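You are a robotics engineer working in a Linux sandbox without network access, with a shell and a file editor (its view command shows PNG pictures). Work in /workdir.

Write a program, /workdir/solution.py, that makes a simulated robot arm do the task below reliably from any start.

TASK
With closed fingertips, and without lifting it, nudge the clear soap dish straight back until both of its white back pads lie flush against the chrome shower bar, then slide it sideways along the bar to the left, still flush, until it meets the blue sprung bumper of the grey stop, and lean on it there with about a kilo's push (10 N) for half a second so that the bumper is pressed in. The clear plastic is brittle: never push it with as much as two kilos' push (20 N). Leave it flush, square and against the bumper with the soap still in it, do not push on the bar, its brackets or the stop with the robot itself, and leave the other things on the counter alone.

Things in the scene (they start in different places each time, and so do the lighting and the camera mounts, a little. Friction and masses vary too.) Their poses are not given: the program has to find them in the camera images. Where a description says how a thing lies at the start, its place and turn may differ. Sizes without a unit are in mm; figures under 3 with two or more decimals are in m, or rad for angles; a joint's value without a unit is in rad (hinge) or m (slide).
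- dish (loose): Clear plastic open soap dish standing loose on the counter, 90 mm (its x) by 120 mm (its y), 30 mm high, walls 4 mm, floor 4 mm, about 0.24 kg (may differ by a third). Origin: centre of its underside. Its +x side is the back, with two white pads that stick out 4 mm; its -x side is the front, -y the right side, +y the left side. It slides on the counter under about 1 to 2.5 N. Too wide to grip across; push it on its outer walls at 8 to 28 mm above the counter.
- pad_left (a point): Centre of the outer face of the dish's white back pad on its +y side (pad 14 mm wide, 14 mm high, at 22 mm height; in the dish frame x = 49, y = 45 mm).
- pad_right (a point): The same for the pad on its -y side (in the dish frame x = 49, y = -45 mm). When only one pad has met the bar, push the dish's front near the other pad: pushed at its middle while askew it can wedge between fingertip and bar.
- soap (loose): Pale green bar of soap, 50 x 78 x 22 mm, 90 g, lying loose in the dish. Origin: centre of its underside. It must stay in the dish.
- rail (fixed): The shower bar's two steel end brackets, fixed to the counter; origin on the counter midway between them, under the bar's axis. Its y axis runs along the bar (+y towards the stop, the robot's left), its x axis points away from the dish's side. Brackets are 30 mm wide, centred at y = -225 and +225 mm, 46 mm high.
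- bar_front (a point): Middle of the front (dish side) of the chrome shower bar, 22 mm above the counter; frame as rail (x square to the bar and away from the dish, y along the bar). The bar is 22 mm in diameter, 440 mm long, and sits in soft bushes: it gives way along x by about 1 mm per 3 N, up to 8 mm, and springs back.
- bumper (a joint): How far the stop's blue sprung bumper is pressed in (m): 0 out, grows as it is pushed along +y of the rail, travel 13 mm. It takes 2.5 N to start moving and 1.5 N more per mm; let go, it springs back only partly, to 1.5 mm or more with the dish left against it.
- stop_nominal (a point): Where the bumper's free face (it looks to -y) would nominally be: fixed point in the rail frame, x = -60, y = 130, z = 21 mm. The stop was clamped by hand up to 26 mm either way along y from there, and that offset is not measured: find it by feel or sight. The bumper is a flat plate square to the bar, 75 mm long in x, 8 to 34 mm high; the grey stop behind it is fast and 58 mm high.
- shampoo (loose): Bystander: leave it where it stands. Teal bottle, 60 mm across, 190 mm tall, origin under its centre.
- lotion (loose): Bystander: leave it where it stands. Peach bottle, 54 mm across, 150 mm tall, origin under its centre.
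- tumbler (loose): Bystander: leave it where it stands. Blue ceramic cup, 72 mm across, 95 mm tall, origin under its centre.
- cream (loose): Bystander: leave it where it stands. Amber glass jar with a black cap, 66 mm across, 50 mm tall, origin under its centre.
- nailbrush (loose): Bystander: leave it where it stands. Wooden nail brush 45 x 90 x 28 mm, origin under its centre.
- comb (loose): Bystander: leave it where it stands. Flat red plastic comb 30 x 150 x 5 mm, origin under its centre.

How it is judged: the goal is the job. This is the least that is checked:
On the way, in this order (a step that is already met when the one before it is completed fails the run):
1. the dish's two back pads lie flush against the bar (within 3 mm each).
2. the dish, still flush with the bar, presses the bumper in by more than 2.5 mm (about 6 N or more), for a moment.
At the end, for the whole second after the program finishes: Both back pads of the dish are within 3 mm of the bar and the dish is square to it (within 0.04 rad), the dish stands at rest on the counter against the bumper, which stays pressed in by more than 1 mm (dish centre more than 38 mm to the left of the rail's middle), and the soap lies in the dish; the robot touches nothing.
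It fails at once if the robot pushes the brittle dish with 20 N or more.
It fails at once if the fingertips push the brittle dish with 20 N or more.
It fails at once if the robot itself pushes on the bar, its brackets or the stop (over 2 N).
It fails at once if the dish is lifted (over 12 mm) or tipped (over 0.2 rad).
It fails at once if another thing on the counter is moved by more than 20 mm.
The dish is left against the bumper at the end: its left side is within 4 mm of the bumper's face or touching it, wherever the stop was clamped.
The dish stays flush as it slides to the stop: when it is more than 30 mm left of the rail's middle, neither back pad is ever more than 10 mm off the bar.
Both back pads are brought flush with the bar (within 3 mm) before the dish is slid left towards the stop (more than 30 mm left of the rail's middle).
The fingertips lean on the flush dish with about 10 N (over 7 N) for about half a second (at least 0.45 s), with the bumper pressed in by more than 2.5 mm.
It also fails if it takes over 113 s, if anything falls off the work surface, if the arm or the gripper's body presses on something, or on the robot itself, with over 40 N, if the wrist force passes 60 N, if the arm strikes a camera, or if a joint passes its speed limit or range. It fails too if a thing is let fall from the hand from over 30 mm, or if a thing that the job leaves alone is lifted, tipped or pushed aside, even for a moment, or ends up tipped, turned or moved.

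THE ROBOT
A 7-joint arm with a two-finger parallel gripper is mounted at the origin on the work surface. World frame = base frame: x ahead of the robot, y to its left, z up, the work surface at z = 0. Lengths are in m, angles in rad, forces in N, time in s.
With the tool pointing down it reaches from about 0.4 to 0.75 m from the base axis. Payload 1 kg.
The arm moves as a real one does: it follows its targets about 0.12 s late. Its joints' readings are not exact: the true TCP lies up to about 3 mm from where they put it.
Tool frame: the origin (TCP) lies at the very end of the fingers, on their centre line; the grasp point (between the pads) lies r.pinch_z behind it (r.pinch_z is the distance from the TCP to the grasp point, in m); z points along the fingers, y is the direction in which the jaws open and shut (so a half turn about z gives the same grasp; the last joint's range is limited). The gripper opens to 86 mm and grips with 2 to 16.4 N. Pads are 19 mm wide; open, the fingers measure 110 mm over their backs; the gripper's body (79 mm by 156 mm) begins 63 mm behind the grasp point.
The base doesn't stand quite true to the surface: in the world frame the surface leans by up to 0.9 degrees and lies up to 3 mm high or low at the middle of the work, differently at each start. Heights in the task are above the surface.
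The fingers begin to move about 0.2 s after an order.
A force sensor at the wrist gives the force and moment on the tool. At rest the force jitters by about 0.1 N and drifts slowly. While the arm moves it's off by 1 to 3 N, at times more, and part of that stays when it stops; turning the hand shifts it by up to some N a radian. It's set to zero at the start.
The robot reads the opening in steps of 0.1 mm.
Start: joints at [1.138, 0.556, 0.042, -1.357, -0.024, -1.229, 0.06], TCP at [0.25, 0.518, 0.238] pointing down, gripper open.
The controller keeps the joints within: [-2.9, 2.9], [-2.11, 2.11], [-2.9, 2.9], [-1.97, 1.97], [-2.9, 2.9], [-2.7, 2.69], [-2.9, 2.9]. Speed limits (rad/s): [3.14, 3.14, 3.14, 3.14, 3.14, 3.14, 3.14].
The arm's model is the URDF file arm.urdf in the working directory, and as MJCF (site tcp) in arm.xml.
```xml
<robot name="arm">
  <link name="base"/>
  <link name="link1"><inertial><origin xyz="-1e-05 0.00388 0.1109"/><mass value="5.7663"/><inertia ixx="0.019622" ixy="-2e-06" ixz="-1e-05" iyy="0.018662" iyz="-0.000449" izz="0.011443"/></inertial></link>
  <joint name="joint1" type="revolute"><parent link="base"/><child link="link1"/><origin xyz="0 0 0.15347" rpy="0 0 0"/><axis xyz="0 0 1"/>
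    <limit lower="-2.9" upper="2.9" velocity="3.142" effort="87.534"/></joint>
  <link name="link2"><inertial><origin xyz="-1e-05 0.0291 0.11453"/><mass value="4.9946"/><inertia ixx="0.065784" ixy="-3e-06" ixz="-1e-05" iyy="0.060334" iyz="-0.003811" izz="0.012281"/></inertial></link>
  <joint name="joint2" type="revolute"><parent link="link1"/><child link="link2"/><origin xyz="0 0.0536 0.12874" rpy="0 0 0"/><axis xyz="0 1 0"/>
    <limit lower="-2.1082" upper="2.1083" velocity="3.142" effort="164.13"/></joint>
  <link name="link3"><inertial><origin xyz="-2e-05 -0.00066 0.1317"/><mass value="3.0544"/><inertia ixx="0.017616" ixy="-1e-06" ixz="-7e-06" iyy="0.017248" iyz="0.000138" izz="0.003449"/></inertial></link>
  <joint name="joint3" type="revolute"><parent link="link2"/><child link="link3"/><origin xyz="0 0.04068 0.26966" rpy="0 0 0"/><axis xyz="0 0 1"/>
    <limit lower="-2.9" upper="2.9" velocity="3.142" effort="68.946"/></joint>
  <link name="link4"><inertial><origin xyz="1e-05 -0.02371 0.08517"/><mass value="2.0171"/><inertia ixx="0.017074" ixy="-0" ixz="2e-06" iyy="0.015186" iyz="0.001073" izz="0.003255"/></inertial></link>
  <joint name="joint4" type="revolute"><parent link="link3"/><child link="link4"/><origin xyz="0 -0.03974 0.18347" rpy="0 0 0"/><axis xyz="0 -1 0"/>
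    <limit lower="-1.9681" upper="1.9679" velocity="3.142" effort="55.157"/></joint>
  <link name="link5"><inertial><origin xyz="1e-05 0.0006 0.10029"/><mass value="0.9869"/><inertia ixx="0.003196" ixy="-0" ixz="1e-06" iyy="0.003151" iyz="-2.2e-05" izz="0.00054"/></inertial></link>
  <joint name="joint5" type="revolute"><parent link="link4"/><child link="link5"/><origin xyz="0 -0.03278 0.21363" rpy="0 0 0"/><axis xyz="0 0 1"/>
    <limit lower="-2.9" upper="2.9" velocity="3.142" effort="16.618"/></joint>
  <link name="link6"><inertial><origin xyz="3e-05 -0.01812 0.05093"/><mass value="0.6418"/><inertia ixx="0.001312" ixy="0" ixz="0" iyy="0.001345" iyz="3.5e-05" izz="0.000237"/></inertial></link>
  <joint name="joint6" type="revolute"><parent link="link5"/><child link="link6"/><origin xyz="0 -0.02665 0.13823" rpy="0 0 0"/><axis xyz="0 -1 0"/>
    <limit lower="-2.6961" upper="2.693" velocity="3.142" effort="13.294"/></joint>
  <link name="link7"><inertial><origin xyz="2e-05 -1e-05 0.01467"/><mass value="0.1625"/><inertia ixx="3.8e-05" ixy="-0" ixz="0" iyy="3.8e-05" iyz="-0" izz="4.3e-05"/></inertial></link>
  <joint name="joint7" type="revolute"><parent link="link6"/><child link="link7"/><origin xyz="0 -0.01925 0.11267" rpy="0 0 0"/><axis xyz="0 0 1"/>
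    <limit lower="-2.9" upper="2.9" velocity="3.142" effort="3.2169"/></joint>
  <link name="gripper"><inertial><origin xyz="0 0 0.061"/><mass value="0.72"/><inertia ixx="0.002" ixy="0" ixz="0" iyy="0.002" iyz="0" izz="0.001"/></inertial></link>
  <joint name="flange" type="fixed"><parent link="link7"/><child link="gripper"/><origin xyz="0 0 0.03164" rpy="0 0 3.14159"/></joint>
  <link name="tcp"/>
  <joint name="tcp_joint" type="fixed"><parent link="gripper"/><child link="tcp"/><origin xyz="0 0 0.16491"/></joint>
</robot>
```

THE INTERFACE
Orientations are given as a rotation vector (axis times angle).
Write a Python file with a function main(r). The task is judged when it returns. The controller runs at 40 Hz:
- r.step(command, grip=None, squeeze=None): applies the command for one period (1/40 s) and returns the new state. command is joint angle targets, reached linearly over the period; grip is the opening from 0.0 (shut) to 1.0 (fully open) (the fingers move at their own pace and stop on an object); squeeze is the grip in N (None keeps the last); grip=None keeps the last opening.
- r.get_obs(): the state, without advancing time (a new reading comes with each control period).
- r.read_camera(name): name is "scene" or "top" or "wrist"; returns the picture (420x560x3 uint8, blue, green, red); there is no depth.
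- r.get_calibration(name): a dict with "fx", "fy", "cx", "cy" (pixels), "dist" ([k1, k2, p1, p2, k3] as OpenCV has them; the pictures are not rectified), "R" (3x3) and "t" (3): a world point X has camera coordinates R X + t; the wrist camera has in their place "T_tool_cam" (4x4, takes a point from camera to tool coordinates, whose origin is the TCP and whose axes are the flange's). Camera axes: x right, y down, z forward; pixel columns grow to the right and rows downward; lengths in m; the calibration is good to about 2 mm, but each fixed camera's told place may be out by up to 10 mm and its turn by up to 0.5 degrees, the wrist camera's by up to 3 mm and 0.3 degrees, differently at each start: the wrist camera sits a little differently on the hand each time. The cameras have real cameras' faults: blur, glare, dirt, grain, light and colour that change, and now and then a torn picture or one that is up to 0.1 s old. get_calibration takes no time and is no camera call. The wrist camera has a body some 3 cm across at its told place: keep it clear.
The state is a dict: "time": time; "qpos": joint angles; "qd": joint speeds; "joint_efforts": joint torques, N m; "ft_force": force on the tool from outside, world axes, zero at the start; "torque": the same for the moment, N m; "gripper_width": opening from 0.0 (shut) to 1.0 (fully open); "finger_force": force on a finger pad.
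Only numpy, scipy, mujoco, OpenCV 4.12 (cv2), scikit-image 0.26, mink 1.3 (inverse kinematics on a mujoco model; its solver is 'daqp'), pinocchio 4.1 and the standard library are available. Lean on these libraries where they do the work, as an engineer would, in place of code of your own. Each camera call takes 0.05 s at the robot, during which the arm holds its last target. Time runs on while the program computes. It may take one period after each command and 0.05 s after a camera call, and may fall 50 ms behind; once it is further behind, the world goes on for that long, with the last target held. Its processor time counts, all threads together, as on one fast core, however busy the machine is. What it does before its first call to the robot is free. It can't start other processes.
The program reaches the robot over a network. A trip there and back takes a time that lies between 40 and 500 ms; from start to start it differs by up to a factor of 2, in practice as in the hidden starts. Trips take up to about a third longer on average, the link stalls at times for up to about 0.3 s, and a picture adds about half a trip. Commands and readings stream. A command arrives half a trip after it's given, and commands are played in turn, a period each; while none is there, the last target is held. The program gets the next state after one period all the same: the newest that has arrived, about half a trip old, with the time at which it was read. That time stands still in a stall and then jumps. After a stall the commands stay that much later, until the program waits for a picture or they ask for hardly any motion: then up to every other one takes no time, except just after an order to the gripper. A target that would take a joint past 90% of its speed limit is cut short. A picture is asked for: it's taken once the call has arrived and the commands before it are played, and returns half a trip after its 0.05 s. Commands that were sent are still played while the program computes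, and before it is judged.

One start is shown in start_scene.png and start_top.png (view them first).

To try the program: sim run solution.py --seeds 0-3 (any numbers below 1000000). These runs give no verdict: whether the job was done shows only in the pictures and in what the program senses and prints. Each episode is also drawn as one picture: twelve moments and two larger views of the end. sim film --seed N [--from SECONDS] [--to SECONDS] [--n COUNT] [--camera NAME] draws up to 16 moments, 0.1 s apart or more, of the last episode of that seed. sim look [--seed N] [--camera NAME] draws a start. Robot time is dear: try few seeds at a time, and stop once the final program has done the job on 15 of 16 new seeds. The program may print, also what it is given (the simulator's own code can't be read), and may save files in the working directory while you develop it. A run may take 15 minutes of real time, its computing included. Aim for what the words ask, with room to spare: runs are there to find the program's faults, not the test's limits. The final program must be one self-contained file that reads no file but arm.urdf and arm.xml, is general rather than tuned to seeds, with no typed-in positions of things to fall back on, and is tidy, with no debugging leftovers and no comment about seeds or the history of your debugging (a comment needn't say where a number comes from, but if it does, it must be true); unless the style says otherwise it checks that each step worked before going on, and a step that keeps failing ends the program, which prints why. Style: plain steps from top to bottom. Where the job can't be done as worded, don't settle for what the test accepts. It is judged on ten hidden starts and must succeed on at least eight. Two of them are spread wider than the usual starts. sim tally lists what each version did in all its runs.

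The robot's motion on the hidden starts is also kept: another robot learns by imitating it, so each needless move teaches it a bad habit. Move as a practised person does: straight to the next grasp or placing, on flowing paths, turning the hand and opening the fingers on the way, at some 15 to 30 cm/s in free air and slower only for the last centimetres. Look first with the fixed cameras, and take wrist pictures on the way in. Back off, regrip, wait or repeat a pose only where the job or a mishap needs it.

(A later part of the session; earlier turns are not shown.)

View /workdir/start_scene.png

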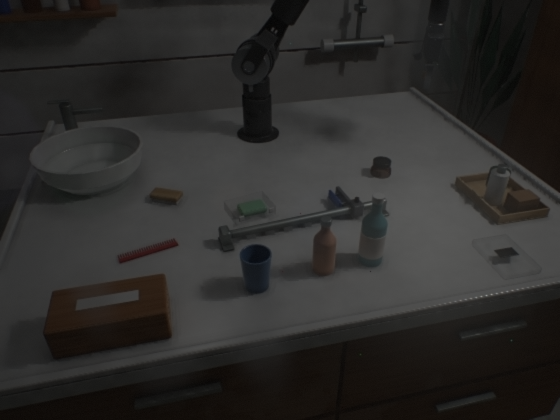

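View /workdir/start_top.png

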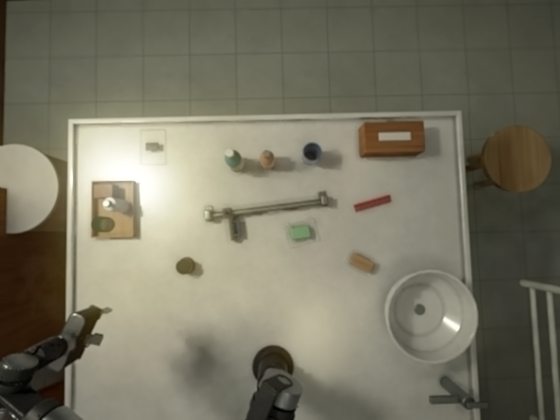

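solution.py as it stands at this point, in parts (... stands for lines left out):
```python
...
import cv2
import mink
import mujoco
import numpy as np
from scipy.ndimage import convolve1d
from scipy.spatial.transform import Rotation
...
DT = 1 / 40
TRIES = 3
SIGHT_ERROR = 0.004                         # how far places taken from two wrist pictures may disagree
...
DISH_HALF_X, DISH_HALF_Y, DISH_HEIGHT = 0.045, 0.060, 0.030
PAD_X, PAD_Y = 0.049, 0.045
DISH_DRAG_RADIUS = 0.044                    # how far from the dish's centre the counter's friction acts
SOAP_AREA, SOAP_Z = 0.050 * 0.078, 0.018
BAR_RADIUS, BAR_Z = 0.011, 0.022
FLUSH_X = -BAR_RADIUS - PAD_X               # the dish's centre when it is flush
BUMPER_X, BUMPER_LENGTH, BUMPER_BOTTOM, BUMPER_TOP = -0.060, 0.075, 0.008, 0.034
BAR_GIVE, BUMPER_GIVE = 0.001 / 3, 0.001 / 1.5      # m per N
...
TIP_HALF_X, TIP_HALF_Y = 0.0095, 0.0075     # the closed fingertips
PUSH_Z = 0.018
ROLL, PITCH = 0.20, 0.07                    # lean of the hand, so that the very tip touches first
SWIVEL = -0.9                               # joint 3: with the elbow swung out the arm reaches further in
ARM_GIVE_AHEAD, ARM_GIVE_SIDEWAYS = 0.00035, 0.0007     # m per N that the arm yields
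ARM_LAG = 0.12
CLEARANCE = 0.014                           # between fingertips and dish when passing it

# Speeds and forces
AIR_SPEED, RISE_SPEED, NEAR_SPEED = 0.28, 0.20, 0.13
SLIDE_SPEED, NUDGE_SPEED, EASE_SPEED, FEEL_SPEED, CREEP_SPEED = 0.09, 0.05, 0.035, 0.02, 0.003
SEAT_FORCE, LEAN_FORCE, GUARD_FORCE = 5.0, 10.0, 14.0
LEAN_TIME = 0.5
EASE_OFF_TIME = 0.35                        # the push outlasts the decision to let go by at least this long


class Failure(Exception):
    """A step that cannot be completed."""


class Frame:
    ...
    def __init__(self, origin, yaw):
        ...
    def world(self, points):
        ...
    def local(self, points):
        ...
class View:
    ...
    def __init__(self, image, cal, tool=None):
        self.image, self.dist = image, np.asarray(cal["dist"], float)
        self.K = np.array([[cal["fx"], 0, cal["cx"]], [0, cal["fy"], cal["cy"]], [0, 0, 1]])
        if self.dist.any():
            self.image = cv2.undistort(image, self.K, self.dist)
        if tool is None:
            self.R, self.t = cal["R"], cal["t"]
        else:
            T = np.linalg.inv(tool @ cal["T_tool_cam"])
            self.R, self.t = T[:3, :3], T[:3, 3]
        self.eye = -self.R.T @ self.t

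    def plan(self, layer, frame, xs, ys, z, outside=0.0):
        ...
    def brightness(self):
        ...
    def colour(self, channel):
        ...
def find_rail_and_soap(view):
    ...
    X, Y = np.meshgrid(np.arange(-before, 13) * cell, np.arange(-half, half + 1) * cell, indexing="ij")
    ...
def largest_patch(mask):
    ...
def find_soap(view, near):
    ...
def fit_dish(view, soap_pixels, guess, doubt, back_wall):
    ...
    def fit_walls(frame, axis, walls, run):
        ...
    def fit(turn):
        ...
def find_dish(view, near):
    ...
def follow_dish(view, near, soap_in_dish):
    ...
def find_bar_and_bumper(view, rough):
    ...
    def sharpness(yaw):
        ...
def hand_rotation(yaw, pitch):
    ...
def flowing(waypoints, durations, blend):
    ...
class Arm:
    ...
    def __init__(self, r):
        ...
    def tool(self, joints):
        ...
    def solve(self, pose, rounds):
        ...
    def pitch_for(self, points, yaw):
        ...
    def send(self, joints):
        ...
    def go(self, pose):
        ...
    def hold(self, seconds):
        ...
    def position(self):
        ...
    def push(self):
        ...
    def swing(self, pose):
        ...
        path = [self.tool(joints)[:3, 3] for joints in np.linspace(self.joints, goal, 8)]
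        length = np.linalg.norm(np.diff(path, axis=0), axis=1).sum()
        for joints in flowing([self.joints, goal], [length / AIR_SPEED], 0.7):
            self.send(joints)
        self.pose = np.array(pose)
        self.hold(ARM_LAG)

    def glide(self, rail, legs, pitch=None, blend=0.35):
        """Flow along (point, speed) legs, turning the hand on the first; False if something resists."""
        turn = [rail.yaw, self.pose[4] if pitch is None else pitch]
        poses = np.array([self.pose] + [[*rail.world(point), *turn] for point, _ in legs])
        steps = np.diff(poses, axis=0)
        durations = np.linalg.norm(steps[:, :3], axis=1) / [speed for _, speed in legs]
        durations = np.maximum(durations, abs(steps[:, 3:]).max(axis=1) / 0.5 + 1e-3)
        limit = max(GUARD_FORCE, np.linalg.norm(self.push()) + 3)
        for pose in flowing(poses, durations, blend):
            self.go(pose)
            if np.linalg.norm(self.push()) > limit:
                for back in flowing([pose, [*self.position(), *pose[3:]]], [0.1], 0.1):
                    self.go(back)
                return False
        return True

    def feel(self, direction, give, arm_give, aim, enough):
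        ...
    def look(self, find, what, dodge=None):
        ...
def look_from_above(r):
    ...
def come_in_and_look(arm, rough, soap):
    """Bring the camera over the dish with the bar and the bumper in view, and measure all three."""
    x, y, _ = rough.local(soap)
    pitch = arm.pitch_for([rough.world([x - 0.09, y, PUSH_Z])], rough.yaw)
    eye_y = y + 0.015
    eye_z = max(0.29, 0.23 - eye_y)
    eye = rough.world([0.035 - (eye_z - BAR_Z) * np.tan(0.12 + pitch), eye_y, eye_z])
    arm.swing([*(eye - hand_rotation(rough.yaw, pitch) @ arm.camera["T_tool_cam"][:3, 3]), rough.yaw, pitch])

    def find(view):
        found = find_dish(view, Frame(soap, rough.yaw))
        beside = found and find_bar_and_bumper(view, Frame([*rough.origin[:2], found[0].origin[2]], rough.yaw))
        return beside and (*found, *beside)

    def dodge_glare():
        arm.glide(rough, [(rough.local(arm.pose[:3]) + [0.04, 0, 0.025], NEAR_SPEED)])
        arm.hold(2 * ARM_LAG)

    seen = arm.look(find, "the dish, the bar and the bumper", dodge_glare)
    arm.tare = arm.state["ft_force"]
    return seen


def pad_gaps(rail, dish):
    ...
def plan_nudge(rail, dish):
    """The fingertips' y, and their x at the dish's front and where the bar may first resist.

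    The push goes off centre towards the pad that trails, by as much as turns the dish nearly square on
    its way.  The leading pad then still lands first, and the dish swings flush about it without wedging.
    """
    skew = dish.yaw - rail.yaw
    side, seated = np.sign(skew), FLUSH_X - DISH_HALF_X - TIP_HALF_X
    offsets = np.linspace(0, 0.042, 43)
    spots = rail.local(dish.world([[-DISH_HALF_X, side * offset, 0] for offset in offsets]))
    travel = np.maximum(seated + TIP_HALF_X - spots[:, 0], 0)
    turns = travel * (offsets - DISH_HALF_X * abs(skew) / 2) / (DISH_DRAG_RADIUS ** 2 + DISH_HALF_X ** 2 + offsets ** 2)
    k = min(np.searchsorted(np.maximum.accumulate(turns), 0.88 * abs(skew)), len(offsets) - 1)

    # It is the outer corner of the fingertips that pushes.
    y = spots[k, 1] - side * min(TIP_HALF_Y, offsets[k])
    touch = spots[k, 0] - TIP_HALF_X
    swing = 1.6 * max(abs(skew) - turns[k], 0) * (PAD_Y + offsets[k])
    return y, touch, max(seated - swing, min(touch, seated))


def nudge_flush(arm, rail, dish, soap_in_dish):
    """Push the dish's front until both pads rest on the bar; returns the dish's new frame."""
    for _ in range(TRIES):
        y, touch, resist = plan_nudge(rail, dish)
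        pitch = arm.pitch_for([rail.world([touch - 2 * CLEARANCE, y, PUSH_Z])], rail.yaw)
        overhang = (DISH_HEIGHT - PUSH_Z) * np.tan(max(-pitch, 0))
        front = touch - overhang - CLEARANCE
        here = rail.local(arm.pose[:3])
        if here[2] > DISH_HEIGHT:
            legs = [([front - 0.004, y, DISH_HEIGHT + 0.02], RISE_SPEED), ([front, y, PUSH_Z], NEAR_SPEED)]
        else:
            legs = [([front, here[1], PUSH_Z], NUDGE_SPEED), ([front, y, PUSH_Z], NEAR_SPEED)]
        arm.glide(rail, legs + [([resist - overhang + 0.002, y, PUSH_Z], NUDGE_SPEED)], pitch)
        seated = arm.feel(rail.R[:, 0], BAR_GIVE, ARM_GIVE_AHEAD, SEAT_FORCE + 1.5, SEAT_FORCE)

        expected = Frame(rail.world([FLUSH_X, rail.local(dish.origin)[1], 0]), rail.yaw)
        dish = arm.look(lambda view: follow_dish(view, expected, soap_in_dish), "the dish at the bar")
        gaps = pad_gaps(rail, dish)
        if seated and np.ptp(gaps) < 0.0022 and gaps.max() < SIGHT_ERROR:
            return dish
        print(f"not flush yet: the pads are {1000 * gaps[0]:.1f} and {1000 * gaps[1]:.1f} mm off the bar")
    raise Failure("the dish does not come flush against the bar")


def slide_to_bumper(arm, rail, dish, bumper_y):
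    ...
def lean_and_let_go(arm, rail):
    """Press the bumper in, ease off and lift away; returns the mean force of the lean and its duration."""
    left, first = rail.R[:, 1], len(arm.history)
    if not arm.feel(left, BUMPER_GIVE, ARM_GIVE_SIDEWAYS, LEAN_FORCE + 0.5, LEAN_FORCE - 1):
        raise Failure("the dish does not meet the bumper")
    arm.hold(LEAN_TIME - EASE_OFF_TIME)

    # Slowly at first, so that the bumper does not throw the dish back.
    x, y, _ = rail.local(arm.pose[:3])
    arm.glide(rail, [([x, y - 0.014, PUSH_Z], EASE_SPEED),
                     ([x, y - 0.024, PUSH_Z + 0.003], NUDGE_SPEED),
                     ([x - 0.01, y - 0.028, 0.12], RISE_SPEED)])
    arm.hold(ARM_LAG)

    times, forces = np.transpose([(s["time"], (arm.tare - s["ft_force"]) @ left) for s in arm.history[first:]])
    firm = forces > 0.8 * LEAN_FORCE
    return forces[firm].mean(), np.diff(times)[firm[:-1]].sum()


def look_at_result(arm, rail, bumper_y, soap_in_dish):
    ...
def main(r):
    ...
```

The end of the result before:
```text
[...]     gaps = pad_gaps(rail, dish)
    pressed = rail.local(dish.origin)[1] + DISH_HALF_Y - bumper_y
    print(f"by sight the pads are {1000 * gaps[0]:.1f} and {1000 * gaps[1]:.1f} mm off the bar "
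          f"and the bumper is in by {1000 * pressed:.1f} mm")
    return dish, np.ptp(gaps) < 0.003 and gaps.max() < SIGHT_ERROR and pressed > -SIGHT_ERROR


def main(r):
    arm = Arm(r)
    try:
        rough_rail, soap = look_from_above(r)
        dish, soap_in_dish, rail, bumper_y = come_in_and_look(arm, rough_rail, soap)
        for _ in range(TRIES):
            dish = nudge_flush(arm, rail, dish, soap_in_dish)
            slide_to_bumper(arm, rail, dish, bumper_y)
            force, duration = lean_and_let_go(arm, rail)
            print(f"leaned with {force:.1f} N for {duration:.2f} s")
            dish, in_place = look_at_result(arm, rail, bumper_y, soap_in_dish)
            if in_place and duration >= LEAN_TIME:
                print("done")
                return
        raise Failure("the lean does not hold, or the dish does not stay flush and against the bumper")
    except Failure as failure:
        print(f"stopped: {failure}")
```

```bash
cd /workdir; python3 - <<'E'
s=open('solution.py').read()
def rep(a,b):
    global s
    assert s.count(a)==1,a
    s=s.replace(a,b)
s=s.replace("RISE_SPEED","UP_DOWN_SPEED")
rep('self.image, self.dist = image, np.asarray(cal["dist"], float)\n','dist = np.asarray(cal["dist"], float)\n')
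rep('''        if self.dist.any():
            self.image = cv2.undistort(image, self.K, self.dist)
''','''        self.image = cv2.undistort(image, self.K, dist) if dist.any() else image
''')
rep("pitch=None, blend=0.35):","pitch=None):");rep("flowing(poses, durations, blend):\n            self.go","flowing(poses, durations, 0.35):\n            self.go")
rep("by at least this long","by about this long")
rep("left, first = rail.R[:, 1], len(arm.history)","left, first = rail.R[:, 1], len(arm.history) - round(1 / DT)")
rep('''    firm = forces > 0.8 * LEAN_FORCE
    return forces[firm].mean(), np.diff(times)[firm[:-1]].sum()
''','''    forces = np.interp(np.arange(times[0], times[-1], DT), times, forces)
    firm = forces[forces > 0.8 * LEAN_FORCE]
    return firm.mean(), len(firm) * DT
''')
rep("""    turns = travel * (offsets - DISH_HALF_X * abs(skew) / 2) / (DISH_DRAG_RADIUS ** 2 + DISH_HALF_X ** 2 + offsets ** 2)
""","""    levers = offsets - DISH_HALF_X * abs(skew) / 2
    turns = travel * levers / (DISH_DRAG_RADIUS ** 2 + DISH_HALF_X ** 2 + offsets ** 2)
""")
rep("""    swing = 1.6""","""
    # The rest of the turn is a swing about the leading pad, during which the bar may already resist.
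    swing = 1.6""")
rep("""    eye_y = y + 0.015
""","""
    # High enough for the bumper to show at the left, and placed so that the bar runs along the top.
    eye_y = y + 0.015
""")
open('solution.py','w').write(s)
E
sim run solution.py --seeds 100-103
```

```text
seed 100: ran (15.52 s, 0.12 s of it while the program computed)
  peaks (forces smoothed over 0.04 s; joint_speed as a share of its limit): {'wrist_N': 12.14, 'joint_speed': 0.19}
  printed:
    leaned with 9.7 N for 0.85 s
    by sight the pads are 1.0 and 0.8 mm off the bar and the bumper is in by 5.0 mm
    done
seed 101: ran (15.57 s, 0.13 s of it while the program computed)
  peaks (forces smoothed over 0.04 s; joint_speed as a share of its limit): {'wrist_N': 9.99, 'joint_speed': 0.2}
  printed:
    leaned with 9.8 N for 0.83 s
    by sight the pads are -0.9 and -0.6 mm off the bar and the bumper is in by 3.0 mm
    done
seed 102: ran (15.32 s, 0.12 s of it while the program computed)
  peaks (forces smoothed over 0.04 s; joint_speed as a share of its limit): {'wrist_N': 10.53, 'joint_speed': 0.18}
  printed:
    leaned with 9.8 N for 0.88 s
    by sight the pads are -0.9 and -1.0 mm off the bar and the bumper is in by 3.0 mm
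    done
seed 103: ran (16.27 s, 0.13 s of it while the program computed)
  peaks (forces smoothed over 0.04 s; joint_speed as a share of its limit): {'wrist_N': 10.13, 'joint_speed': 0.24}
  printed:
    leaned with 9.9 N for 0.85 s
    by sight the pads are -0.7 and -1.3 mm off the bar and the bumper is in by 1.4 mm
    done
seed 100 drawn, picture: /workdir/pics/film_30_100.png
seed 101 drawn, picture: /workdir/pics/film_30_101.png
seed 102 drawn, picture: /workdir/pics/film_30_102.png
seed 103 drawn, picture: /workdir/pics/film_30_103.png
4 run
```

View /workdir/pics/film_30_100.png

```bash
cd /workdir; sim run solution.py --seeds 104-109 | grep -v drawn
```

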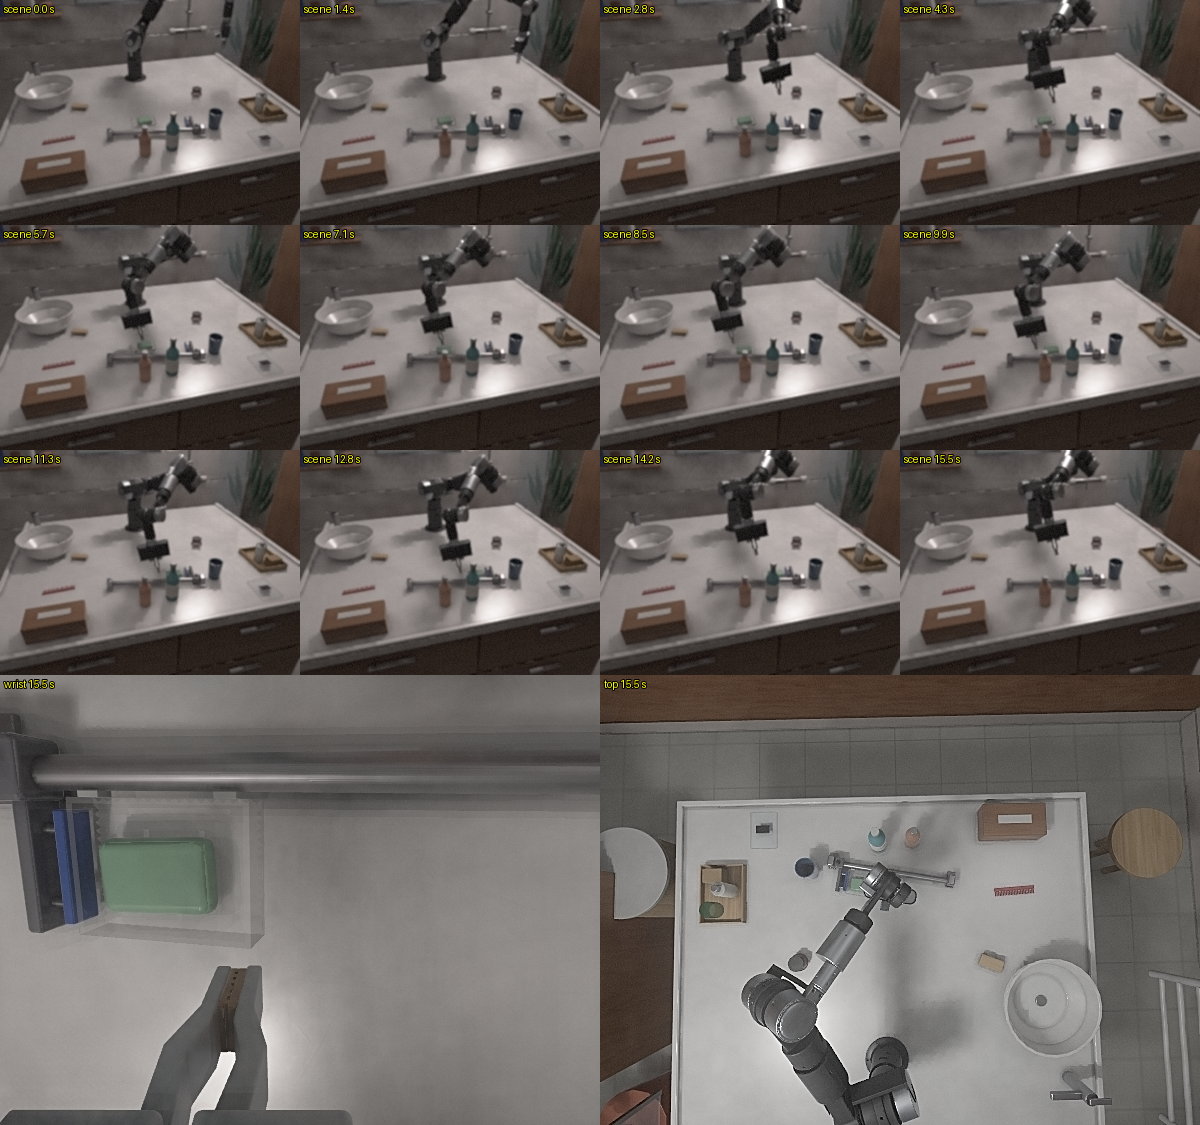

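```text
seed 104: ran (14.63 s, 0.12 s of it while the program computed)
  peaks (forces smoothed over 0.04 s; joint_speed as a share of its limit): {'wrist_N': 9.84, 'joint_speed': 0.2}
  printed:
    leaned with 9.4 N for 0.83 s
    by sight the pads are 1.5 and 1.3 mm off the bar and the bumper is in by 3.1 mm
    done
seed 105: ran (14.78 s, 0.18 s of it while the program computed)
  peaks (forces smoothed over 0.04 s; joint_speed as a share of its limit): {'wrist_N': 9.8, 'joint_speed': 0.22}
  printed:
    leaned with 9.4 N for 0.98 s
    by sight the pads are 0.4 and 0.2 mm off the bar and the bumper is in by 1.3 mm
    done
seed 106: ran (16.5 s, 0.13 s of it while the program computed)
  peaks (forces smoothed over 0.04 s; joint_speed as a share of its limit): {'wrist_N': 10.07, 'joint_speed': 0.17}
  printed:
    leaned with 9.1 N for 1.03 s
    by sight the pads are 2.0 and 0.2 mm off the bar and the bumper is in by -1.8 mm
    done
seed 107: ran (15.88 s, 0.12 s of it while the program computed)
  peaks (forces smoothed over 0.04 s; joint_speed as a share of its limit): {'wrist_N': 9.57, 'joint_speed': 0.18}
  printed:
    leaned with 9.9 N for 0.85 s
    by sight the pads are -0.8 and -1.2 mm off the bar and the bumper is in by 1.8 mm
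    done
seed 108: ran (16.03 s, 0.07 s of it while the program computed)
  peaks (forces smoothed over 0.04 s; joint_speed as a share of its limit): {'wrist_N': 9.31, 'joint_speed': 0.17}
  printed:
    leaned with 9.2 N for 0.90 s
    by sight the pads are 1.8 and 1.5 mm off the bar and the bumper is in by 1.1 mm
    done
seed 109: ran (15.86 s, 0.12 s of it while the program computed)
  peaks (forces smoothed over 0.04 s; joint_speed as a share of its limit): {'wrist_N': 10.51, 'joint_speed': 0.22}
  printed:
    leaned with 9.7 N for 0.90 s
    by sight the pads are -0.1 and -0.9 mm off the bar and the bumper is in by 4.4 mm
    done
6 run
```

```bash
cd /workdir; sim run solution.py --seeds 110-115 | grep -v drawn; python3 -c "
import cv2,glob,numpy as np
Z=[]
for s in range(100,116):
    I=cv2.imread(sorted(glob.glob('pics/film_*_%d.png'%s))[-1])[715:975,:300].astype('f4')
    I=cv2.resize(np.clip(I*165/np.median(I),0,255).astype('u1'),None,fx=1.7,fy=1.7,interpolation=cv2.INTER_CUBIC);cv2.putText(I,str(s),(440,420),0,.7,(0,0,255),2);Z.append(I)
cv2.imwrite('pics/ends.png',np.vstack([np.hstack(Z[i:i+4]) for i in range(0,16,4)]))"
```

View /workdir/pics/ends.png

```text
seed 110: ran (15.01 s, 0.12 s of it while the program computed)
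  peaks (forces smoothed over 0.04 s; joint_speed as a share of its limit): {'wrist_N': 10.17, 'joint_speed': 0.21}
  printed:
    leaned with 9.4 N for 0.83 s
    by sight the pads are 1.6 and 0.8 mm off the bar and the bumper is in by 1.6 mm
    done
seed 111: ran (16.1 s, 0.13 s of it while the program computed)
  peaks (forces smoothed over 0.04 s; joint_speed as a share of its limit): {'wrist_N': 9.83, 'joint_speed': 0.19}
  printed:
    leaned with 9.5 N for 0.85 s
    by sight the pads are -0.2 and -1.6 mm off the bar and the bumper is in by 2.0 mm
    done
seed 112: ran (14.06 s)
  peaks (forces smoothed over 0.04 s; joint_speed as a share of its limit): {'wrist_N': 9.57, 'joint_speed': 0.18}
  printed:
    leaned with 9.1 N for 0.85 s
    by sight the pads are 0.6 and 0.4 mm off the bar and the bumper is in by 1.1 mm
    done
seed 113: ran (14.92 s, 0.07 s of it while the program computed)
  peaks (forces smoothed over 0.04 s; joint_speed as a share of its limit): {'wrist_N': 9.65, 'joint_speed': 0.17}
  printed:
    leaned with 9.7 N for 0.83 s
    by sight the pads are -0.3 and -0.6 mm off the bar and the bumper is in by 1.5 mm
    done
seed 114: ran (16.84 s, 0.14 s of it while the program computed)
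  peaks (forces smoothed over 0.04 s; joint_speed as a share of its limit): {'wrist_N': 9.99, 'joint_speed': 0.15}
  printed:
    leaned with 9.7 N for 0.93 s
    by sight the pads are 0.2 and 0.1 mm off the bar and the bumper is in by 2.1 mm
    done
seed 115: ran (14.83 s, 0.16 s of it while the program computed)
  peaks (forces smoothed over 0.04 s; joint_speed as a share of its limit): {'wrist_N': 9.53, 'joint_speed': 0.17}
  printed:
    leaned with 9.2 N for 0.85 s
    by sight the pads are 1.4 and 0.5 mm off the bar and the bumper is in by 1.3 mm
    done
6 run
```

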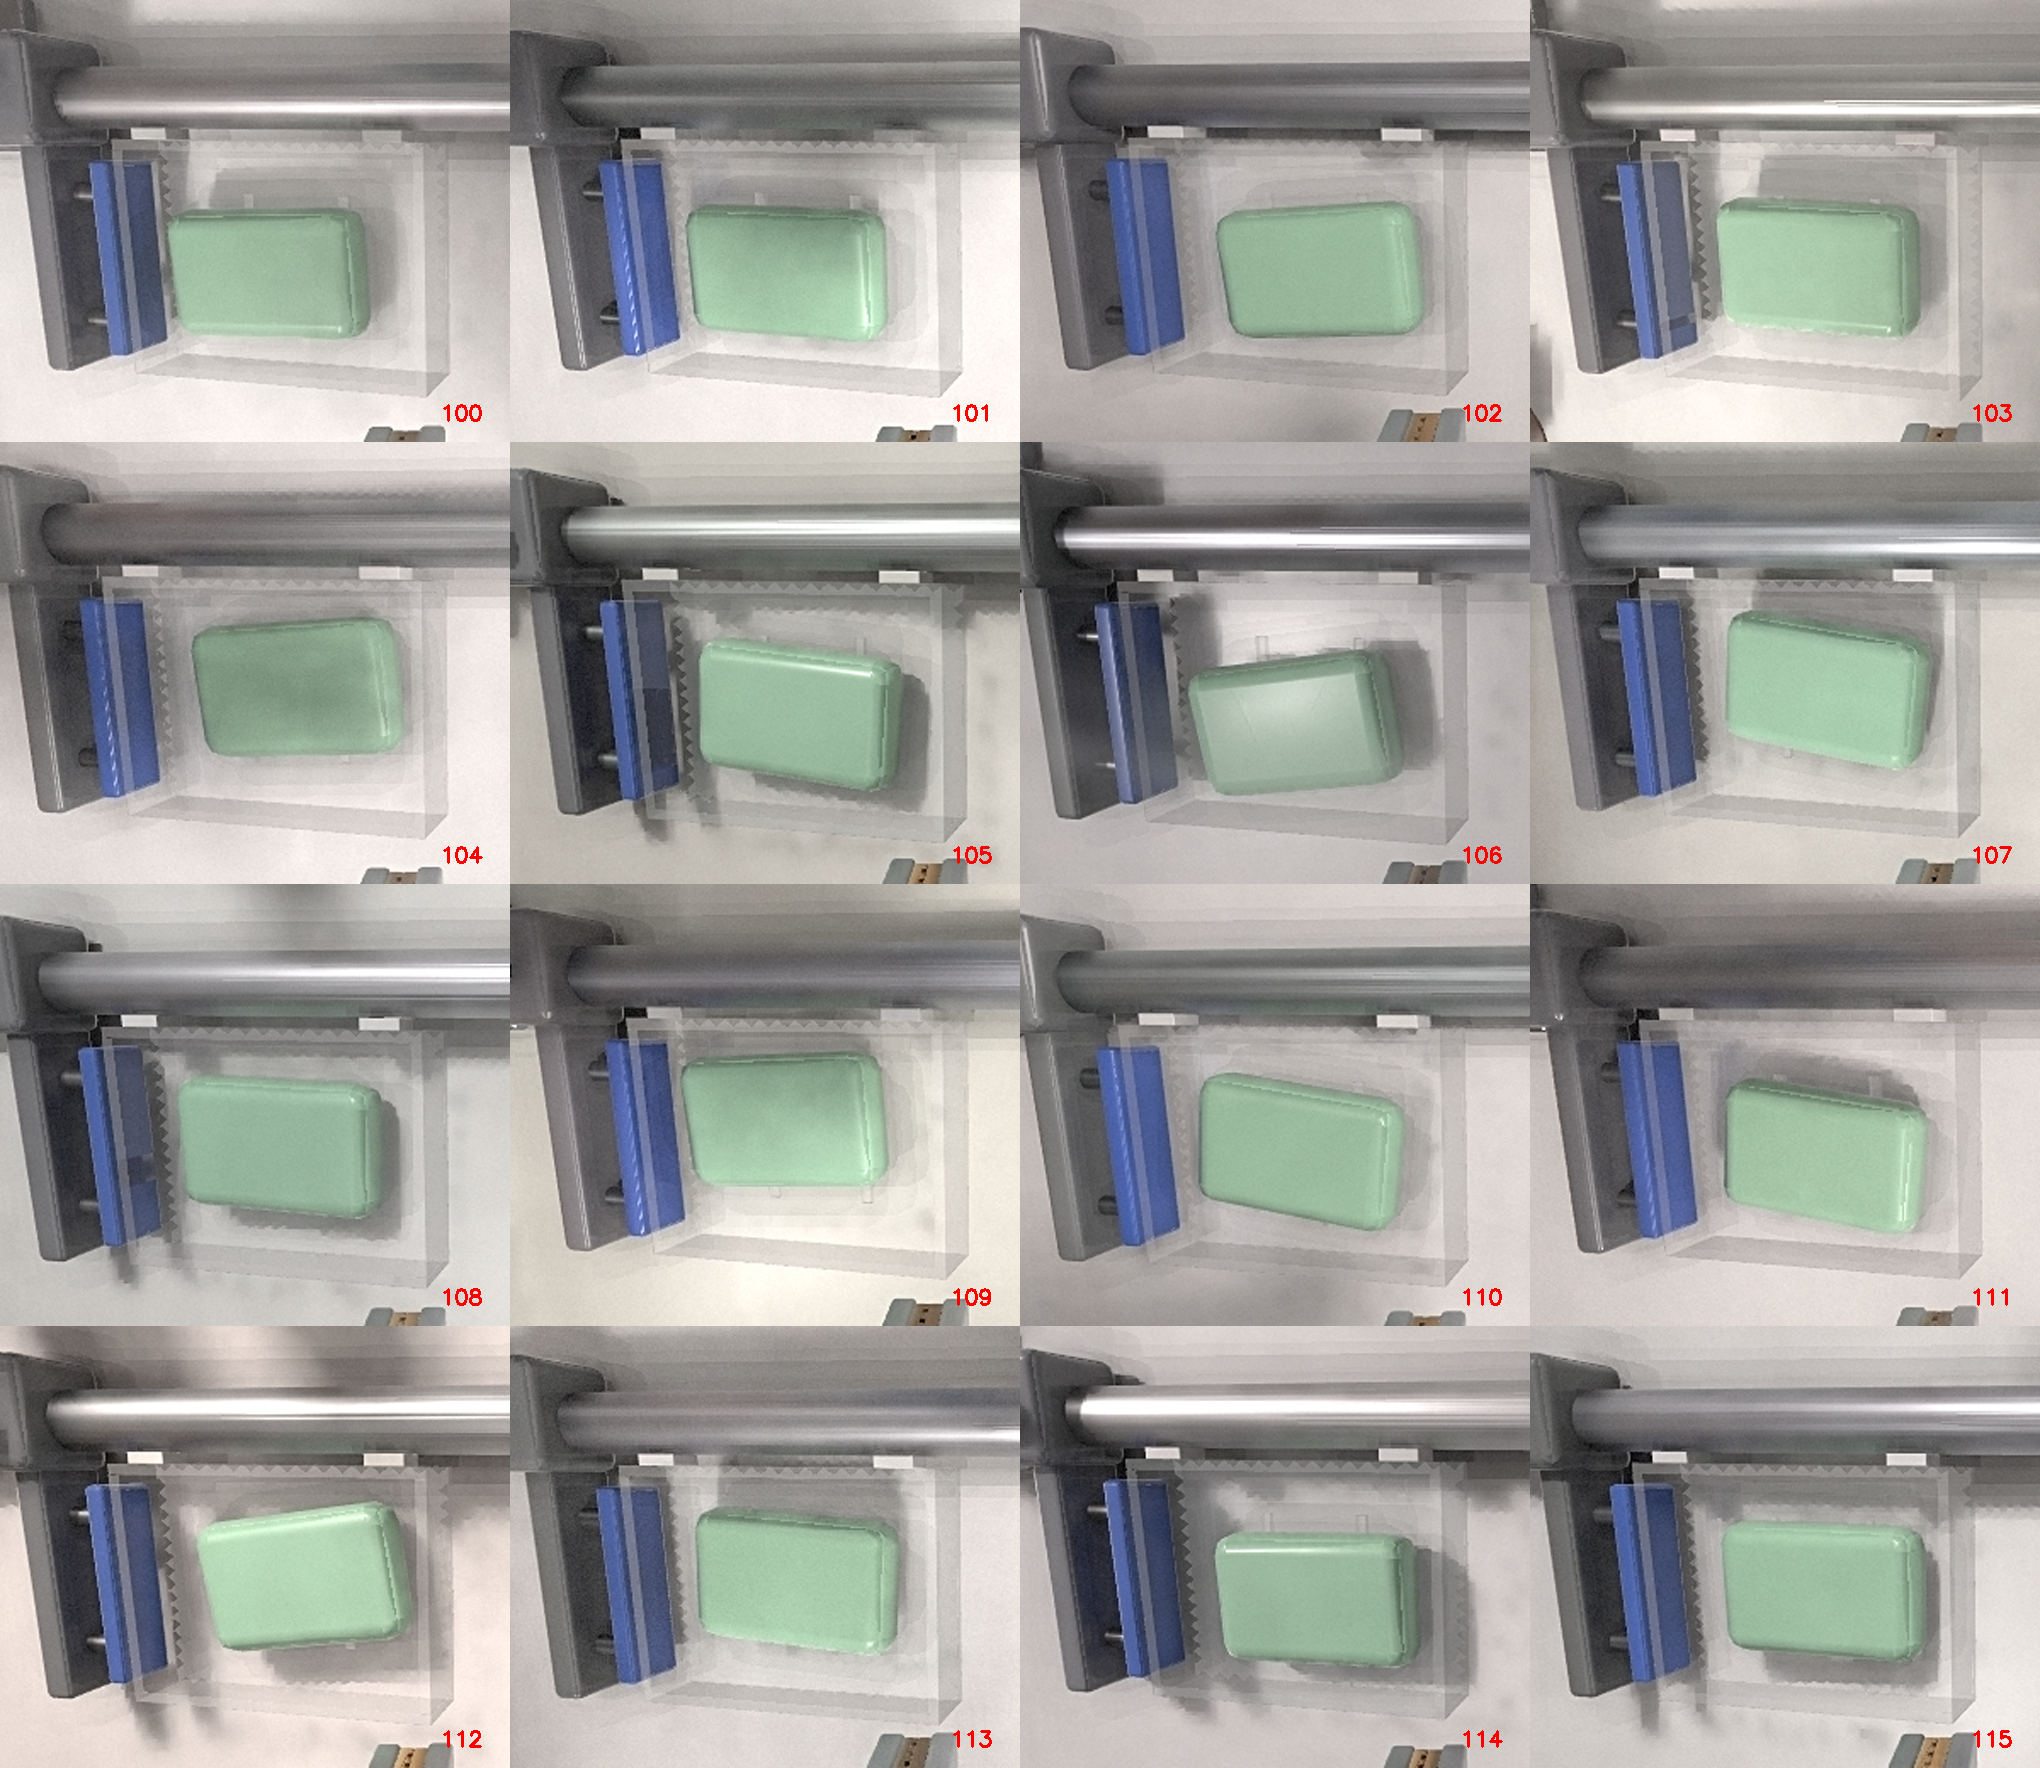

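```bash
cd /workdir; sim tally | tail -20; python3 -c "
import cv2,glob,numpy as np
Z=[]
for s in range(100,116):
    I=cv2.imread(sorted(glob.glob('pics/film_*_%d.png'%s))[-1]);a,b=[cv2.cvtColor(x,cv2.COLOR_BGR2GRAY).astype('f4') for x in (I[60:190,:300],I[510:640,900:])]
    a*=150/np.median(a);b*=150/np.median(b);Z.append(cv2.resize(np.clip(np.dstack([a,a,b]),0,255).astype('u1'),None,fx=1.6,fy=1.6,interpolation=cv2.INTER_CUBIC))
cv2.imwrite('pics/diff.png',np.vstack([np.hstack(Z[i:i+4]) for i in range(0,16,4)]))"; grep -nE "seed|debug|open\(|pickle" solution.py; awk 'length>120' solution.py
```

View /workdir/pics/diff.png

```text
version 1, dev/grab.py: 4 runs, on seeds 0-3; peak wrist force 1 N, highest fall 0 mm, largest shift of a thing to be left alone 0 mm
version 2, dev/collect.py: 6 runs, on seeds 0-1,8-11; peak wrist force 6 N, highest fall 0 mm, largest shift of a thing to be left alone 0 mm
version 3, dev/recorded.py: 2 runs, on seeds 9-10; peak wrist force 7 N, highest fall 0 mm, largest shift of a thing to be left alone 0 mm
version 4, dev/recorded.py: 3 runs, on seeds 9-11; peak wrist force 10 N, highest fall 0 mm, largest shift of a thing to be left alone 0 mm
version 5, dev/recorded.py: 4 runs, on seeds 0-1,5,7; peak wrist force 12 N, highest fall 0 mm, largest shift of a thing to be left alone 0 mm
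version 6, dev/recorded.py: 5 runs, on seeds 0,5-8; peak wrist force 11 N, highest fall 0 mm, largest shift of a thing to be left alone 0 mm
version 7, dev/recorded.py: 1 runs, on seeds 11; peak wrist force 10 N, highest fall 0 mm, largest shift of a thing to be left alone 0 mm
version 8, dev/recorded.py: 1 runs, on seeds 9; peak wrist force 10 N, highest fall 0 mm, largest shift of a thing to be left alone 0 mm
version 9, solution.py as it stands: 16 runs, on seeds 100-115; peak wrist force 12 N, highest fall 0 mm, largest shift of a thing to be left alone 0 mm
```

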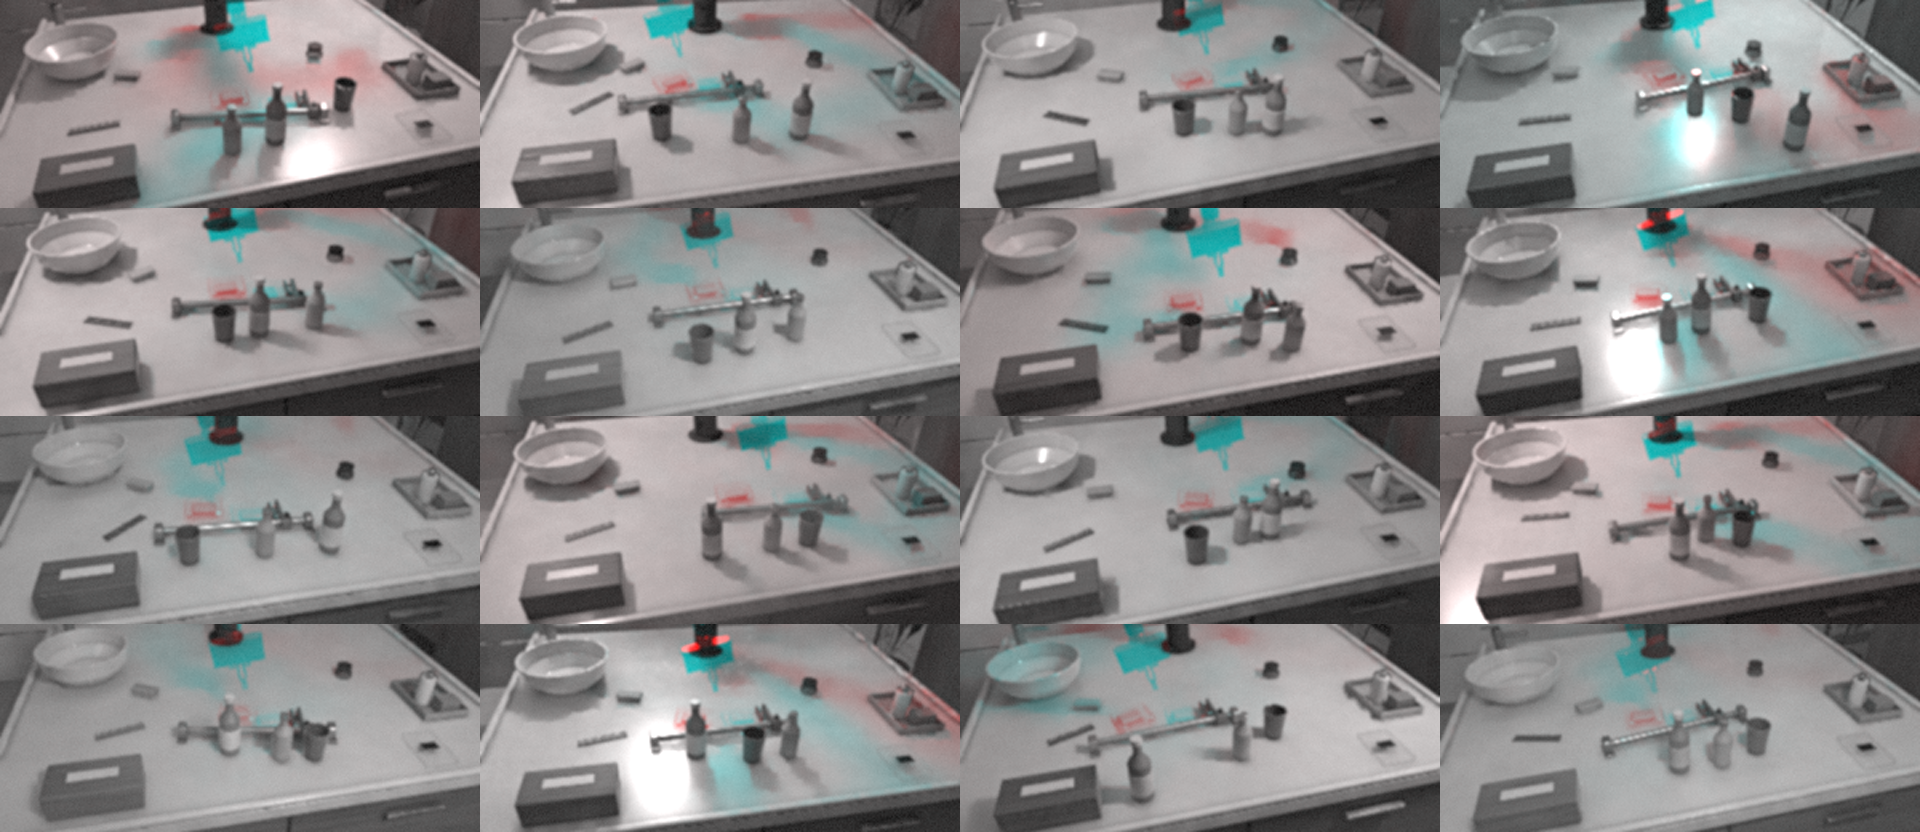

